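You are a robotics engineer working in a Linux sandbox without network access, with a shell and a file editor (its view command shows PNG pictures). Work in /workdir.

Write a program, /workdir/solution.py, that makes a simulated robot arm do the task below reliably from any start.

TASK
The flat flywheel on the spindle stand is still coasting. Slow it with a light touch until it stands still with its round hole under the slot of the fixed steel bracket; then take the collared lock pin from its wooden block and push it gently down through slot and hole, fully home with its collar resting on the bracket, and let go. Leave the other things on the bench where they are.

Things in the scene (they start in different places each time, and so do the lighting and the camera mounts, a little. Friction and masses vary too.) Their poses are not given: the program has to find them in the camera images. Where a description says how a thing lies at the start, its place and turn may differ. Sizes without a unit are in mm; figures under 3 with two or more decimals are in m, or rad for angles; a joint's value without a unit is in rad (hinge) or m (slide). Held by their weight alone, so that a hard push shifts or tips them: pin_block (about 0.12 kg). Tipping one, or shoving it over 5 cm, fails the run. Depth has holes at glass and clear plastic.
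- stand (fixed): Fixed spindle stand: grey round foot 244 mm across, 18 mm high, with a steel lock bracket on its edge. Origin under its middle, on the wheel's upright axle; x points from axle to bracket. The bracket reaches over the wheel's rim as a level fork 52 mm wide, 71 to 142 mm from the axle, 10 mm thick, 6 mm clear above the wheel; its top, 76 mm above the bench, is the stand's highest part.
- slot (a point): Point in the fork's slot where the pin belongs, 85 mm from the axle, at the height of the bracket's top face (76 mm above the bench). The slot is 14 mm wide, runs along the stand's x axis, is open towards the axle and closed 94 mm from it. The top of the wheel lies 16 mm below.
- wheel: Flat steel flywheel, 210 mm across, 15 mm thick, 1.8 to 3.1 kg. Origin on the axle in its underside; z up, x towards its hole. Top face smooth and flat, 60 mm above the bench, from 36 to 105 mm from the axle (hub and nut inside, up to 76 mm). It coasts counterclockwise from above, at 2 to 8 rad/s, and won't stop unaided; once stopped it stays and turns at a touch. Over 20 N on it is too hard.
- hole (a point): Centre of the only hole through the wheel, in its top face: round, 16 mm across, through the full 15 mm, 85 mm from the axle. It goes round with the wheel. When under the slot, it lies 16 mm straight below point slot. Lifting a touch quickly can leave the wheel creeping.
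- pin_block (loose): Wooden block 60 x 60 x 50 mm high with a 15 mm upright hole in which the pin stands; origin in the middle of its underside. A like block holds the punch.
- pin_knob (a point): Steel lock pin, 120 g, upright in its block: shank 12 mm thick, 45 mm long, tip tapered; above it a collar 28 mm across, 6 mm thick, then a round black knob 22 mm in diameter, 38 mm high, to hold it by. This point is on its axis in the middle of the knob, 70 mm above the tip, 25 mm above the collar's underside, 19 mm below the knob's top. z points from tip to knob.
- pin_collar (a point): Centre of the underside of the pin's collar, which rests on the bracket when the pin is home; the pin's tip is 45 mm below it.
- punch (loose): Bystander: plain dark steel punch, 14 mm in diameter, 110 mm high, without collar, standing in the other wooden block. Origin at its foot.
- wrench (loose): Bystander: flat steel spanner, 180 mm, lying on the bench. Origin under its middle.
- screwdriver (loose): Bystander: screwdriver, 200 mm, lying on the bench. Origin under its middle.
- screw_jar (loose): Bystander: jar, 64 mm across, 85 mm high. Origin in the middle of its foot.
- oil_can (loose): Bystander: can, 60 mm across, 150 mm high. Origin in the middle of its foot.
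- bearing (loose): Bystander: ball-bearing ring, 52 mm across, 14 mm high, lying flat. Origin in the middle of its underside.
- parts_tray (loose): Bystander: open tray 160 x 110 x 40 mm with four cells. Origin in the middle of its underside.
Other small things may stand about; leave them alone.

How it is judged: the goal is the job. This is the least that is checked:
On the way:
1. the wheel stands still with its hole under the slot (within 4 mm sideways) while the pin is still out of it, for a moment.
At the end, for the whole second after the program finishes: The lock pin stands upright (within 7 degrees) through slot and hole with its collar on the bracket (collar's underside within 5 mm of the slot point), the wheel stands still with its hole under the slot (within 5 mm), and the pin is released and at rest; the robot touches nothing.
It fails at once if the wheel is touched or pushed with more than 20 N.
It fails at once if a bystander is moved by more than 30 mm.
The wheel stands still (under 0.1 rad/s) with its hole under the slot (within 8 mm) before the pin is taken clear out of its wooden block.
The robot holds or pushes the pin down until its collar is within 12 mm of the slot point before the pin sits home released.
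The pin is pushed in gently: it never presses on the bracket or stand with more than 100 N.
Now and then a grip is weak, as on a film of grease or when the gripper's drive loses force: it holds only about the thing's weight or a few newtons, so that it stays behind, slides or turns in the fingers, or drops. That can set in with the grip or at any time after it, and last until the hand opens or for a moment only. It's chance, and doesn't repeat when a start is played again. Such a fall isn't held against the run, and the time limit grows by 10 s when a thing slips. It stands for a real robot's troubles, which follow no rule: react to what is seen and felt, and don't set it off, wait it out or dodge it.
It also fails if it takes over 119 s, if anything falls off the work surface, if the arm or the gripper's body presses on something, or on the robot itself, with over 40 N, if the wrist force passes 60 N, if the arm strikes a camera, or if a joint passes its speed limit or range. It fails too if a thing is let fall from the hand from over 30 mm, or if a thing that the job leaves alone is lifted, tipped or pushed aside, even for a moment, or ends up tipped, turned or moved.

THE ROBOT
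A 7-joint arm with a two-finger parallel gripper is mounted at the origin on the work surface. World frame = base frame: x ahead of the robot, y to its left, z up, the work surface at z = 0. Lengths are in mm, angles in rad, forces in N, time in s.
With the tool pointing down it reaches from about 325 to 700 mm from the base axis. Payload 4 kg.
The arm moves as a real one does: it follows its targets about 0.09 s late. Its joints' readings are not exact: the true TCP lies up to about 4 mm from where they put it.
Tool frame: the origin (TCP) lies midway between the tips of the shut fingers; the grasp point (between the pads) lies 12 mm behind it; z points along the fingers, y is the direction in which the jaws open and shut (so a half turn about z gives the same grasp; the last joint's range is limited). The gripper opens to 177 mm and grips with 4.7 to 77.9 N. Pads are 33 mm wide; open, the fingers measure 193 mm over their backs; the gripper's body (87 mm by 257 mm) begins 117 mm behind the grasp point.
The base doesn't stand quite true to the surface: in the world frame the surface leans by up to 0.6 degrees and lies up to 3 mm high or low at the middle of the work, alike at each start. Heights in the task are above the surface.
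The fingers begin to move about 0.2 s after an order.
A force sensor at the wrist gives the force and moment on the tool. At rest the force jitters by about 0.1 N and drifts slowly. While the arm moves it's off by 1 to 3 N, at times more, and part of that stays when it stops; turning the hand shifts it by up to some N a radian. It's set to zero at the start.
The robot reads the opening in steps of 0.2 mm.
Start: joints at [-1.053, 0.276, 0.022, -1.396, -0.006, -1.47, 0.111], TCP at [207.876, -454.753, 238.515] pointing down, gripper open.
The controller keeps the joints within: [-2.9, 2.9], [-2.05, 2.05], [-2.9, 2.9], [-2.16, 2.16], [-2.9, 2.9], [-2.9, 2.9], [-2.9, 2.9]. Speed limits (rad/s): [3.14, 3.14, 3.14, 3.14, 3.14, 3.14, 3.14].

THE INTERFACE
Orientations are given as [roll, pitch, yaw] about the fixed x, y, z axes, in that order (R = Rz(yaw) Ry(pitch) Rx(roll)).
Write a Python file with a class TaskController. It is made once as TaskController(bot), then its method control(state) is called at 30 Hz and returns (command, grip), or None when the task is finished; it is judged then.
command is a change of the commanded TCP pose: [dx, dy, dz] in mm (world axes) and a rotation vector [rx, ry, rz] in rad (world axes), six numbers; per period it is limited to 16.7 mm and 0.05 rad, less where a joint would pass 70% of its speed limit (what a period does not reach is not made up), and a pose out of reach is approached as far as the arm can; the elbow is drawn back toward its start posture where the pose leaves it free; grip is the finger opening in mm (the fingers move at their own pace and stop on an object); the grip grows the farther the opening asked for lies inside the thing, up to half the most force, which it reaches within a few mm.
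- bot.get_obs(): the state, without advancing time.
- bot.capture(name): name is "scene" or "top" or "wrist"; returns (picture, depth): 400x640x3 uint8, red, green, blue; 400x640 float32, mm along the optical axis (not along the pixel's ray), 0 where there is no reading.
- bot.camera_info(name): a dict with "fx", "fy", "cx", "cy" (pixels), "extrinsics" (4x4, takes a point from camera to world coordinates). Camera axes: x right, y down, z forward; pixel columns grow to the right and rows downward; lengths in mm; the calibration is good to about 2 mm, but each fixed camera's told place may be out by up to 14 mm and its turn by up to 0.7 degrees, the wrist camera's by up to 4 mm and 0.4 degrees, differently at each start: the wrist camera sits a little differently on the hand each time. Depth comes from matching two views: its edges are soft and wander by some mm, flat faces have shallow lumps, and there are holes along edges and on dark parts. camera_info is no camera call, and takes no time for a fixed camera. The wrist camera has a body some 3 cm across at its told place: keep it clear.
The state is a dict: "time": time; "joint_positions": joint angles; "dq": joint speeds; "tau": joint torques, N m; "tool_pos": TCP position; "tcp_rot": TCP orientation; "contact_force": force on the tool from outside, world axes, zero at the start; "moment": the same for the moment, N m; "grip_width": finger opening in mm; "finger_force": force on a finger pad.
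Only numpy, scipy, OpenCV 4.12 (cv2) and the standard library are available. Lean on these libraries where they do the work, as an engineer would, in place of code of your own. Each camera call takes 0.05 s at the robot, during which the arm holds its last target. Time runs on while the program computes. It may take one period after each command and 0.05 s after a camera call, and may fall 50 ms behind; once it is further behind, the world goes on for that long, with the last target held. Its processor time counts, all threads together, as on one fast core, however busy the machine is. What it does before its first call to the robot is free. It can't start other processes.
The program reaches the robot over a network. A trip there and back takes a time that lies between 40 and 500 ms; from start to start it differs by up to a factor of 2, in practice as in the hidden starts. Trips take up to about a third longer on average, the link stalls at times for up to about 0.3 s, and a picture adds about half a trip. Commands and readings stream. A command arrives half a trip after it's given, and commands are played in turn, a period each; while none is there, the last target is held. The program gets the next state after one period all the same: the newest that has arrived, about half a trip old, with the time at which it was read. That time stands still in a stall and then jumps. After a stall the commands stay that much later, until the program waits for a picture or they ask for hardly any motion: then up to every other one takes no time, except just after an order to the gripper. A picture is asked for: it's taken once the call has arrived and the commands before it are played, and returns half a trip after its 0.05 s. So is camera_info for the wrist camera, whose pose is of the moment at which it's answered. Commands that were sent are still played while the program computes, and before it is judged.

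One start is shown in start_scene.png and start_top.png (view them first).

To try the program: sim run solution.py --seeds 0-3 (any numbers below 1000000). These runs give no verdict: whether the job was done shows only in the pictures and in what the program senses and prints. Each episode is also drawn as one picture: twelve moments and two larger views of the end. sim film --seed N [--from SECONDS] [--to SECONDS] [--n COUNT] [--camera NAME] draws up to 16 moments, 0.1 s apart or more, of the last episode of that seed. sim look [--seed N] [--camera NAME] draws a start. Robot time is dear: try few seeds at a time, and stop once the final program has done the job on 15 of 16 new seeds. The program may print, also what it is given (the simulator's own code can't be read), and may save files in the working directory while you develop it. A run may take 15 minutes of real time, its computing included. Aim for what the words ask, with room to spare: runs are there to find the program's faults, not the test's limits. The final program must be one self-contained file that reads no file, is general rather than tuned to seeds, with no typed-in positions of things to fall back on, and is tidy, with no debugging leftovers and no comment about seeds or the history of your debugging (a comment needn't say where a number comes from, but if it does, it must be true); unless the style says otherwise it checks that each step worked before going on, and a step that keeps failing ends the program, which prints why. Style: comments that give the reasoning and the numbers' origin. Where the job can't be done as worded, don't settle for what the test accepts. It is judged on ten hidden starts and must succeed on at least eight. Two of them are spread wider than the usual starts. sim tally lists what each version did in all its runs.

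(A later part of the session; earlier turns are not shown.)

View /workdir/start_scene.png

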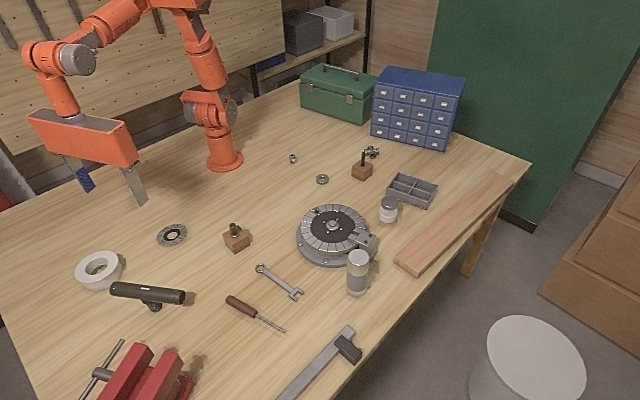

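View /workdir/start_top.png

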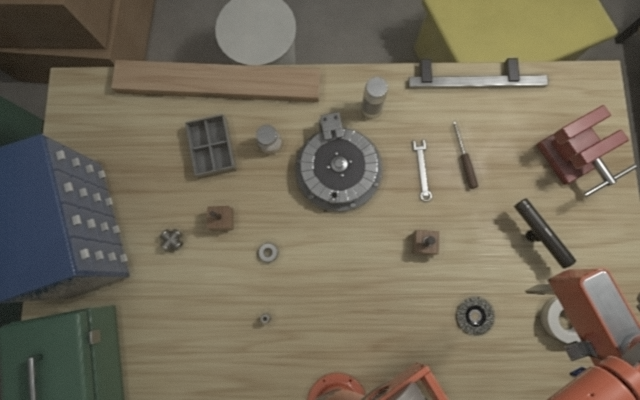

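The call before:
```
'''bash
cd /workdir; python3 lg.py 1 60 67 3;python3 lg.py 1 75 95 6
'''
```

```text
60.09 turn_wheel/touch_down/go/settle [409.98 119.49  63.66] [ 0.5  -0.35  8.69] [-0.47  0.24 -0.26] 0.0 0.5
60.19 turn_wheel/touch_down/go/settle [409.98 119.49  63.66] [ 0.17 -0.46  2.32] [-0.2  -0.16 -0.46] 0.0 0.5
60.30 turn_wheel/touch_down/go/settle [409.98 119.49  63.66] [ 0.11 -0.29  0.27] [-0.14 -0.03 -0.09] 0.0 0.5
60.37 align_whee/turn_wheel/touch_down/wait [409.98 119.49  63.66] [ 0.16 -0.2   0.17] [-0.14 -0.16  0.03] 0.0 0.5
60.40 align_whee/turn_wheel/touch_down/wait [409.98 119.49  63.66] [ 0.13 -0.17  0.15] [-0.17 -0.06 -0.09] 0.0 0.5
60.49 turn_wheel/touch_down/creep_down [409.98 119.49  63.56] [ 0.02 -0.14  0.17] [-0.02 -0.15  0.05] 0.0 0.5
60.59 turn_wheel/touch_down/creep_down [409.98 119.49  63.26] [-0.09 -0.12  0.4 ] [-0.03  0.07  0.03] 0.0 0.5
60.70 turn_wheel/touch_down/creep_down [409.98 119.49  62.96] [-0.19 -0.14  0.62] [-0.01  0.16 -0.07] 0.0 0.5
60.78 turn_wheel/touch_down/creep_down [409.98 119.49  62.66] [-0.26 -0.16  0.86] [-0.06  0.04  0.  ] 0.0 0.5
60.86 turn_wheel/touch_down/creep_down [409.98 119.49  62.55] [-0.33 -0.18  0.9 ] [ 0.02 -0.05  0.05] 0.0 0.5
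61.00 turn_wheel/touch_down/creep_down [409.98 119.49  62.27] [-0.1  -0.06  0.87] [0.03 0.14 0.1 ] 0.0 0.5
61.08 turn_wheel/touch_down/creep_down [409.98 119.49  62.07] [0.03 0.01 0.9 ] [-0.03  0.06  0.06] 0.0 0.5
61.19 turn_wheel/touch_down/creep_down [409.98 119.49  61.85] [0.18 0.09 0.9 ] [-0.19  0.22 -0.06] 0.0 0.5
61.29 turn_wheel/touch_down/creep_down [409.98 119.49  61.73] [0.25 0.11 0.9 ] [-0.14  0.07  0.15] 0.0 0.5
61.40 turn_wheel/touch_down/creep_down [409.98 119.49  61.53] [0.38 0.18 0.9 ] [-0.29 -0.01 -0.07] 0.0 0.5
61.49 turn_wheel/touch_down/creep_down [409.98 119.49  61.31] [0.29 0.13 0.88] [-0.21 -0.03  0.17] 0.2 0.5
61.58 turn_wheel/touch_down/creep_down [409.98 119.49  61.15] [0.27 0.1  0.9 ] [-0.2  -0.05  0.96] 0.5 0.5
61.62 align_whee/turn_wheel/press [409.99 119.47  61.48] [0.26 0.1  0.51] [-0.08  0.1   1.37] 0.6 0.5
61.70 align_whee/turn_wheel/press [410.05 119.26  61.47] [0.18 0.28 0.44] [-0.26  0.02  1.89] 0.9 0.5
61.78 align_whee/turn_wheel/press [410.24 118.59  61.47] [-0.03  0.95  0.32] [-0.28  0.02  2.73] 1.3 0.5
61.90 align_whee/turn_wheel/press [410.56 117.49  61.52] [-0.39  2.04  0.05] [-0.58  0.27  4.24] 1.9 0.5
61.98 align_whee/turn_wheel/press [410.98 116.    61.58] [-0.81  3.5  -0.03] [-0.45  0.15  4.32] 2.0 0.5
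62.10 align_whee/turn_wheel/press [411.5  114.15  61.65] [-1.32  5.17 -0.1 ] [-0.44  0.24  4.3 ] 2.0 0.5
62.17 align_whee/turn_wheel/press [412.09 112.02  61.72] [-1.85  7.01 -0.18] [-0.04  0.35  4.23] 2.0 0.5
62.29 align_whee/turn_wheel/press [412.72 109.65  61.8 ] [-2.48  8.68 -0.37] [-0.45  1.17  4.87] 2.4 0.5
62.36 align_whee/turn_wheel/press [413.39 107.12  61.9 ] [-3.05 10.28 -0.53] [-0.54  1.12  4.99] 2.6 0.5
62.50 align_whee/turn_wheel/press [414.05 104.5   62.  ] [-3.22  9.51 -0.65] [-0.38  0.2   5.14] 2.7 0.5
62.57 align_whee/turn_wheel/press [414.71 101.89  62.12] [-3.58 10.53 -0.8 ] [-0.29  0.25  5.9 ] 2.8 0.5
62.70 align_whee/turn_wheel/press [415.32  99.34  62.24] [-3.45  9.95 -1.  ] [-0.04  0.46  6.19] 3.1 0.5
62.78 align_whee/turn_wheel/press [415.89  96.96  62.36] [-3.44 10.21 -1.11] [1.24 1.02 5.4 ] 2.8 0.5
62.89 align_whee/turn_wheel/press [416.38  94.79  62.46] [-3.03  9.59 -1.1 ] [1.4  1.07 4.75] 2.5 0.5
62.98 align_whee/turn_wheel/press [416.81  92.93  62.53] [-2.75  9.41 -1.09] [1.88 1.15 4.36] 2.2 0.5
63.09 align_whee/turn_wheel/press [417.14  91.41  62.58] [-2.03  8.15 -0.99] [1.38 0.69 3.49] 1.7 0.5
63.19 align_whee/turn_wheel/press [417.38  90.29  62.6 ] [-1.49  6.93 -0.83] [1.85 1.23 2.36] 1.2 0.5
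63.28 align_whee/turn_wheel/press [417.53  89.61  62.58] [-1.33  5.43 -0.67] [1.81 0.82 1.53] 0.8 0.5
63.39 align_whee/turn_wheel/press [417.58  89.38  62.54] [-1.27  3.31 -0.51] [0.94 0.31 1.08] 0.5 0.5
63.50 align_whee/turn_wheel/press [417.58  89.38  62.49] [-1.08  1.57 -0.36] [0.74 0.24 0.67] 0.3 0.5
63.55 align_whee/turn_wheel/press [417.58  89.38  62.43] [-0.98  0.97 -0.25] [0.68 0.2  0.48] 0.3 0.5
63.69 align_whee/turn_wheel/press [417.58  89.38  62.36] [-0.68 -0.11 -0.11] [0.56 0.07 0.33] 0.1 0.5
63.79 align_whee/turn_wheel/press [417.58  89.38  62.3 ] [-0.56 -0.44 -0.03] [0.51 0.14 0.15] 0.1 0.5
63.83 align_whee/turn_wheel/lift_off [417.58  89.38  62.5 ] [-0.54 -0.52 -0.22] [0.61 0.41 0.23] 0.1 0.5
63.88 align_whee/turn_wheel/lift_off [417.58  89.38  62.9 ] [-0.52 -0.62 -0.63] [0.53 0.26 0.13] 0.1 0.5
63.98 align_whee/turn_wheel/lift_off [417.58  89.38  63.5 ] [-0.5  -0.77 -1.23] [0.42 0.34 0.22] 0.1 0.5
64.10 align_whee/turn_wheel/lift_off [417.58  89.38  64.1 ] [-0.45 -0.9  -1.83] [0.47 0.03 0.15] 0.1 0.5
64.18 align_whee/turn_wheel/lift_off [417.58  89.38  64.7 ] [-0.48 -0.83 -2.48] [0.09 0.   0.61] 0.3 0.5
64.28 align_whee/turn_wheel/lift_off [417.58  89.38  65.3 ] [-0.45 -0.67 -3.07] [-0.03 -0.1   0.44] 0.2 0.5
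64.33 turn_wheel/lift_off/move [417.58  89.38  65.95] [-0.16 -0.49 -3.64] [ 0.53 -0.01  0.  ] 0.0 0.5
64.38 turn_wheel/lift_off/move [417.58  89.38  70.41] [-0.11 -0.28 -7.98] [0.25 0.1  0.2 ] 0.0 0.5
64.50 turn_wheel/lift_off/move [417.58  89.38  81.2 ] [ -0.42  -0.15 -18.41] [ 0.42 -0.04  0.16] 0.0 0.5
64.60 turn_wheel/lift_off/move [417.58  89.38  90.86] [ -0.32  -0.08 -27.15] [ 0.26 -0.06  0.28] 0.0 0.5
64.69 go_to_look/go/move [418.06  89.65  93.85] [ -0.76  -0.23 -29.18] [ 0.52  0.39 -0.14] 0.0 0.5
64.80 go_to_look/go/move [424.51  93.25 101.32] [ -7.57  -4.05 -31.46] [ 0.12 -0.   -0.48] 0.0 0.5
64.89 go_to_look/go/move [436.36  99.88 115.02] [-18.86 -10.65 -35.46] [0.7  0.14 0.4 ] 0.0 0.5
65.00 go_to_look/go/move [450.91 108.02 131.85] [-32.76 -18.55 -41.45] [0.44 0.43 0.55] 0.0 0.5
65.08 go_to_look/go/move [465.45 116.16 148.68] [-47.2  -26.5  -55.02] [ 0.01 -0.21 -0.16] 0.0 0.5
65.19 go_to_look/go/move [477.3  122.79 162.39] [-54.18 -30.94 -61.42] [-0.11 -0.74 -0.66] 0.0 0.5
65.29 go_to_look/go/move [483.75 126.4  169.85] [-49.03 -28.41 -54.96] [ 0.28  0.57 -0.19] 0.0 12.8
65.34 align_whee/go_to_look/go/settle [484.23 126.67 170.41] [-42.29 -24.73 -47.29] [ 0.5  -0.05 -0.35] 0.0 22.1
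65.38 align_whee/go_to_look/go/settle [484.23 126.67 170.41] [-37.14 -21.92 -41.58] [ 0.29 -0.8  -0.92] 0.0 28.5
65.48 align_whee/go_to_look/go/settle [484.23 126.67 170.41] [-21.01 -13.02 -23.02] [-0.43  0.82 -0.29] 0.0 50.2
65.59 align_whee/go_to_look/go/settle [484.23 126.67 170.41] [-7.5  -5.58 -7.39] [1.   0.45 0.73] 0.0 71.8
65.65 align_whee/go_to_look/go/settle [484.23 126.67 170.41] [-2.44 -2.81 -1.57] [0.99 0.95 0.86] 0.0 83.5
65.78 align_whee/go_to_look/go/settle [484.23 126.67 170.41] [ 0.46 -0.64  1.83] [0.06 0.04 0.39] 0.0 108.4
65.85 align_whee/go_to_look/go/settle [484.23 126.67 170.41] [ 0.02 -0.5   1.19] [-0.24  0.    0.16] 0.0 123.5
65.99 align_whee/go_to_look/go/settle [484.23 126.67 170.41] [-0.06 -0.28  0.51] [ 0.02 -0.44  0.19] 0.0 138.9
66.04 align_whee/wait [484.23 126.67 170.41] [-0.07 -0.22  0.37] [ 0.03 -0.21 -0.  ] 0.0 139.7
66.56 align_whee/wait [484.23 126.67 170.41] [0.   0.18 0.07] [ 0.09 -0.17  0.2 ] 0.0 140.1
66.66 align_whee/wait [484.23 126.67 170.41] [0.   0.19 0.07] [ 0.03 -0.14  0.18] 0.0 140.1
66.77 align_whee/wait [484.23 126.67 170.41] [0.   0.18 0.07] [ 0.04 -0.13  0.08] 0.0 140.1
66.87 align_whee/wait [484.23 126.67 170.41] [0.   0.19 0.07] [-0.01 -0.05  0.08] 0.0 140.1
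66.95 align_whee/wait [484.23 126.67 170.41] [0.01 0.29 0.05] [ 0.07 -0.24  0.06] 0.0 140.1
75.05 pick_uprig/wait [ 393.88 -221.22   65.52] [-0.33  0.26 -1.11] [ 1.03 -2.43  0.46] 0.0 44.9
75.26 pick_uprig/wait [ 393.88 -221.22   65.52] [-0.11  0.08 -0.38] [ 1.37 -2.23  0.13] 0.0 42.8
75.42 pick_uprig/wait [ 393.88 -221.22   65.52] [-0.03  0.04 -0.12] [ 1.36 -2.38  0.19] 0.0 33.8
75.64 pick_uprig/wait [ 393.88 -221.22   65.52] [-0.04 -0.03 -0.  ] [ 1.56 -2.36  0.14] 39.0 21.3
75.80 pick_uprig/move [ 393.88 -221.22   65.66] [-0.03 -0.04 -0.14] [ 1.35 -2.38  0.21] 38.9 21.3
76.37 pick_uprig/move [ 393.88 -221.22   66.07] [-0.01 -0.04 -0.55] [ 1.21 -2.41  0.24] 38.9 21.3
76.55 pick_uprig/move [ 393.88 -221.22   73.22] [-0.01 -0.03 -7.7 ] [ 1.11 -2.46  0.24] 38.9 21.3
76.75 pick_uprig/move [ 393.88 -221.22   85.81] [  0.38   0.03 -19.78] [ 1.51 -2.29 -1.05] 38.9 21.3
76.97 pick_uprig/move [ 393.88 -221.22  100.22] [ -1.33   0.6  -27.87] [ 1.43 -2.1  -1.53] 38.9 21.3
77.17 pick_uprig/move [ 393.88 -221.22  112.81] [ -0.36   0.16 -26.99] [ 1.39 -2.44 -1.01] 38.9 21.3
77.38 pick_uprig/move [ 393.88 -221.22  119.97] [ -0.06   0.03 -19.51] [ 1.28 -1.63 -0.87] 38.9 21.3
77.47 pick_uprig/go/move [ 393.88 -221.22  121.19] [  0.05  -0.04 -14.71] [ 1.31 -2.41 -0.86] 38.9 21.3
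77.57 pick_uprig/go/move [ 393.88 -221.22  129.55] [ -0.04   0.02 -17.47] [ 0.84 -2.21 -0.95] 38.9 21.3
77.77 pick_uprig/go/move [ 393.88 -221.22  155.11] [  0.06  -0.04 -35.45] [ 1.15 -2.65 -1.34] 38.9 21.3
77.88 pick_uprig/go/settle [ 393.88 -221.22  160.52] [ -0.39   0.23 -38.82] [ 1.26 -1.93 -2.41] 38.9 21.3
77.96 pick_uprig/go/settle [ 393.88 -221.22  160.52] [ -0.65   0.36 -33.34] [ 1.17 -2.03 -1.96] 38.9 21.3
78.17 pick_uprig/go/settle [ 393.88 -221.22  160.52] [ 0.33 -0.23 -5.99] [ 0.92 -2.23 -0.59] 38.9 21.3
78.38 insert/move [ 394.02 -220.75  160.52] [-0.19 -0.4   0.11] [ 1.08 -2.32 -1.13] 38.9 21.3
79.05 insert/move [ 400.28 -200.17  160.52] [ -6.04 -21.2    0.36] [ 1.27 -2.19 -1.11] 38.9 21.3
79.23 insert/move [ 414.08 -154.77  160.52] [-19.35 -66.06   0.67] [ 0.88 -3.48 -1.18] 38.9 21.3
79.45 insert/move [433.05 -92.38 160.52] [ -32.26 -104.      0.39] [ 0.4  -2.63 -0.72] 38.9 21.3
79.63 insert/move [454.79 -20.85 160.52] [ -39.62 -130.41    0.33] [ 1.9  -3.15 -0.06] 38.9 21.3
79.82 insert/move [476.93  52.   160.52] [ -43.88 -145.41    0.41] [ 1.38 -1.81 -1.02] 38.9 21.3
80.05 insert/move [497.09 118.3  160.52] [ -41.57 -128.34    0.63] [ 1.27  0.12 -1.12] 38.9 21.3
80.23 insert/move [512.88 170.24 160.52] [ -37.33 -113.53    0.83] [ 1.27 -0.03 -1.38] 38.9 21.3
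80.45 insert/move [521.92 199.96 160.52] [-23.92 -70.75   0.91] [ 1.21  0.05 -0.49] 38.9 21.3
80.55 insert/go/move [523.16 204.05 159.85] [-17.32 -47.67   1.53] [ 1.47  0.27 -0.69] 38.9 21.3
80.64 insert/go/move [523.16 204.05 155.47] [-11.27 -26.96   5.89] [ 0.24 -0.08 -0.33] 38.9 21.3
80.83 insert/go/move [523.16 204.05 141.04] [-3.   -0.88 20.18] [ 0.4   0.72 -1.56] 38.9 21.3
80.86 insert/go/settle [523.16 204.05 141.04] [-2.46  0.82 20.12] [ 0.77  0.85 -1.53] 38.9 21.3
81.03 insert/go/settle [523.16 204.05 141.04] [-0.26 -0.55 15.31] [ 0.16 -0.21  0.21] 38.9 21.3
81.23 insert/go/settle [523.16 204.05 141.04] [ 1.3  -4.89  0.84] [-0.01 -0.23 -1.3 ] 38.9 21.3
81.45 insert/go/settle [523.16 204.05 141.04] [-1.14 -1.48 -0.66] [ 0.31  0.2  -1.24] 38.9 21.3
81.65 insert/go/settle [523.16 204.05 141.04] [-1.53  0.11 -0.73] [ 0.13  0.46 -1.08] 38.9 21.3
81.84 insert/go/settle [523.16 204.05 141.04] [-1.02  1.67 -0.29] [ 0.34  0.25 -0.89] 38.9 21.3
82.04 insert/go/settle [523.16 204.05 141.04] [-0.83  2.18 -0.13] [ 0.1   0.17 -0.95] 38.9 21.3
82.25 insert/go/settle [523.16 204.05 141.04] [-0.14  0.2  -0.05] [ 0.1   0.15 -0.96] 38.9 21.3
82.28 insert/wait [523.16 204.05 141.04] [-0.09  0.07 -0.04] [-0.02  0.07 -0.96] 38.9 21.3
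82.88 insert/creep_down [523.16 204.05 140.71] [0.01 0.04 0.33] [-0.   -0.05 -0.03] 38.9 21.3
83.08 insert/creep_down [523.16 204.05 138.71] [-0.03 -0.01  2.33] [-0.15 -0.01 -0.08] 38.9 21.3
83.29 insert/creep_down [523.16 204.05 137.98] [0.06 0.01 2.5 ] [ 0.29  0.03 -0.16] 38.9 21.3
83.50 insert/creep_down [523.16 204.05 136.48] [0.42 0.24 2.5 ] [-0.02 -0.15 -0.46] 38.9 21.3
83.61 insert/creep_down [523.16 204.05 136.07] [0.24 0.13 2.5 ] [-0.05  0.13 -0.27] 38.9 21.3
83.89 insert/creep_down [523.16 204.05 134.62] [0.53 0.3  2.5 ] [ 0.07 -0.09 -0.24] 38.9 21.3
84.08 insert/creep_down [523.16 204.05 133.96] [0.37 0.18 2.5 ] [ 0.26 -0.06 -0.13] 38.9 21.3
84.28 insert/creep_down [523.16 204.05 132.96] [0.52 0.26 2.5 ] [ 0.07  0.18 -0.19] 38.9 21.3
84.47 insert/creep_down [523.16 204.05 132.16] [0.38 0.19 2.5 ] [ 0.   -0.13 -0.05] 38.9 21.3
84.68 insert/creep_down [523.16 204.05 131.29] [0.29 0.15 2.5 ] [ 0.07  0.02 -0.18] 38.9 21.3
84.88 insert/creep_down [523.16 204.05 130.08] [0.12 0.07 2.5 ] [ 0.16 -0.05  0.04] 38.9 21.3
85.08 insert/creep_down [523.16 204.05 129.2 ] [0.03 0.02 2.5 ] [0.21 0.06 0.06] 38.9 21.3
85.27 insert/creep_down [523.16 204.05 128.09] [-0.    0.01  2.5 ] [-0.05  0.08  0.01] 38.9 21.3
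85.46 insert/creep_down [523.16 204.05 127.29] [0.11 0.05 2.5 ] [ 0.23 -0.03  0.31] 38.9 21.3
85.69 insert/creep_down [523.16 204.05 126.06] [-0.02 -0.    2.5 ] [-0.01  0.06 -0.  ] 38.9 21.3
85.89 insert/creep_down [523.16 204.05 125.02] [-0.04 -0.01  2.5 ] [-0.07  0.06 -0.04] 38.9 21.3
86.05 insert/creep_down [523.16 204.05 124.18] [-0.03 -0.    2.5 ] [ 0.05 -0.08 -0.03] 38.9 21.3
86.27 insert/creep_down [523.16 204.05 122.93] [-0.01  0.    2.5 ] [ 0.07 -0.02  0.13] 38.9 21.3
86.49 insert/creep_down [523.16 204.05 122.12] [0.03 0.   2.5 ] [-0.03  0.04  0.08] 38.9 21.3
86.68 insert/creep_down [523.16 204.05 120.84] [-0.03 -0.    2.5 ] [ 0.08 -0.19 -0.27] 38.9 21.3
86.86 insert/creep_down [523.16 204.05 120.01] [-0.03 -0.01  2.5 ] [ 0.01 -0.05 -0.18] 38.9 21.3
87.07 insert/creep_down [523.16 204.05 119.07] [-0.01  0.    2.5 ] [-0.01 -0.    0.03] 38.9 21.3
87.26 insert/creep_down [523.16 204.05 117.95] [-0.02 -0.    2.5 ] [ 0.05 -0.2   0.09] 38.9 21.3
87.50 insert/creep_down [523.16 204.05 116.89] [-0.   0.   2.5] [-0.02 -0.15  0.31] 38.9 21.3
87.70 insert/creep_down [523.16 204.05 115.62] [-0.04 -0.01  2.5 ] [ 0.02 -0.15  0.22] 38.9 21.3
87.89 insert/creep_down [523.16 204.05 114.79] [-0.01 -0.01  2.5 ] [-0.09  0.04  0.31] 38.9 21.3
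88.09 insert/creep_down [523.16 204.05 113.71] [ 0.02 -0.    2.5 ] [-0.07 -0.1   0.23] 38.9 21.3
88.28 insert/creep_down [523.16 204.05 112.73] [-0.   0.   2.5] [0.1  0.1  0.08] 38.9 21.3
88.49 insert/creep_down [523.16 204.05 111.73] [-0.  -0.   2.5] [ 0.24 -0.01  0.21] 38.9 21.3
88.69 insert/creep_down [523.16 204.05 110.52] [-0.03 -0.    2.5 ] [0.22 0.15 0.06] 38.9 21.3
88.88 insert/creep_down [523.16 204.05 109.68] [-0.01 -0.01  2.5 ] [0.17 0.11 0.12] 38.9 21.3
89.09 insert/creep_down [523.16 204.05 108.4 ] [-0.03 -0.    2.5 ] [ 0.16  0.08 -0.02] 38.9 21.3
89.29 insert/creep_down [523.16 204.05 107.47] [ 0.  -0.   2.5] [ 0.08 -0.15  0.38] 38.9 21.3
89.47 insert/creep_down [523.16 204.05 106.39] [-0.01  0.    2.5 ] [0.09 0.02 0.23] 38.9 21.3
89.69 insert/creep_down [523.16 204.05 105.08] [0.01 0.   2.5 ] [0.18 0.14 0.16] 38.9 21.3
89.89 insert/creep_down [523.16 204.05 103.93] [-0.02  0.    2.5 ] [0.03 0.07 0.3 ] 38.9 21.3
90.09 insert/creep_down [523.16 204.05 102.64] [-0.03 -0.01  2.5 ] [ 0.07 -0.11 -0.26] 38.9 21.3
90.30 insert/creep_down [523.16 204.05 101.31] [-0.04 -0.01  2.5 ] [ 0.05 -0.09 -0.14] 38.9 21.3
90.48 insert/creep_down [523.16 204.05 100.15] [-0.02 -0.    2.5 ] [ 0.15 -0.02 -0.17] 38.9 21.3
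90.66 insert/creep_down [523.16 204.05  98.98] [-0.05 -0.02  2.5 ] [ 0.31 -0.08 -0.2 ] 38.9 21.3
90.89 insert/creep_down [523.16 204.05  97.69] [-0.03 -0.01  2.5 ] [ 0.19 -0.21 -0.18] 38.9 21.3
91.10 insert/creep_down [523.16 204.05  96.47] [-0.   -0.01  2.5 ] [0.13 0.28 0.02] 38.9 21.3
91.27 insert/creep_down [523.16 204.05  95.46] [-0.  -0.   2.5] [ 0.1   0.12 -0.01] 38.9 21.3
91.48 insert/creep_down [523.16 204.05  94.06] [-0.03 -0.01  2.5 ] [0.39 0.22 0.07] 38.9 21.3
91.70 insert/creep_down [523.16 204.05  92.97] [ 0.02 -0.    2.5 ] [0.22 0.04 0.22] 38.9 21.3
91.88 insert/creep_down [523.16 204.05  91.72] [-0.03 -0.01  2.5 ] [0.35 0.02 0.08] 38.9 21.3
92.07 insert/creep_down [523.16 204.05  90.72] [0.  0.  2.5] [ 0.54 -0.06  0.15] 38.9 21.3
92.30 insert/creep_down [523.16 204.05  89.29] [-0.02 -0.01  2.23] [ 0.35 -0.14  0.02] 38.9 21.3
92.47 insert/creep_down [523.16 204.05  88.2 ] [0.02 0.01 2.5 ] [ 0.01  0.13 -0.01] 38.9 21.3
92.63 insert/wait [523.16 204.05  87.85] [0.27 0.05 2.47] [-0.53 -0.12  5.25] 38.9 21.3
92.69 insert/wait [523.16 204.05  87.85] [0.45 0.12 2.42] [-0.87 -0.44  8.51] 38.9 21.3
92.88 insert/wait [523.16 204.05  87.85] [0.9  0.32 2.38] [-0.98 -0.64 11.57] 38.9 21.3
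93.09 insert/wait [523.16 204.05  87.85] [1.04 0.38 2.38] [-1.27 -0.49 11.74] 38.9 21.3
93.28 insert/wait [523.16 204.05  87.85] [1.04 0.39 2.39] [-1.1  -0.53 11.43] 38.9 21.3
93.50 insert/wait [523.16 204.05  87.85] [0.84 0.77 0.22] [ 0.04 -0.29  0.76] 0.0 35.1
93.61 insert/go/move [523.16 204.05  88.65] [ 0.6   0.63 -0.94] [ 0.21 -0.31  1.03] 0.0 54.8
93.65 insert/go/move [523.16 204.05  94.32] [ 0.6   0.63 -6.65] [ 0.35 -0.24  1.16] 0.0 57.7
93.88 insert/go/move [523.16 204.05 128.15] [  0.55   0.61 -40.48] [ 0.35 -0.24  1.15] 0.0 60.0
94.10 insert/go/move [523.16 204.05 150.04] [ -3.47  -1.52 -57.32] [-0.29 -0.22 -0.32] 0.0 60.0
94.12 insert/go/settle [523.16 204.05 150.04] [ -3.75  -1.85 -53.7 ] [ 0.47 -0.29  0.14] 0.0 60.0
94.29 insert/go/settle [523.16 204.05 150.04] [ -2.39  -1.77 -23.84] [ 1.2  -0.34  1.17] 0.0 60.0
94.47 insert/go/settle [523.16 204.05 150.04] [-1.46 -0.53 -3.18] [ 0.14 -0.01  2.21] 0.0 60.0
94.69 insert/go/settle [523.16 204.05 150.04] [-1.06 -0.2  -1.43] [0.13 0.11 0.94] 0.0 60.0
94.90 insert/go/settle [523.16 204.05 150.04] [-0.43 -0.15 -0.45] [ 0.3  -0.07  1.35] 0.0 60.0
94.93  [523.16 204.05 150.04] [-0.38 -0.15 -0.37] [ 0.41 -0.17  1.08] 0.0 60.0
```

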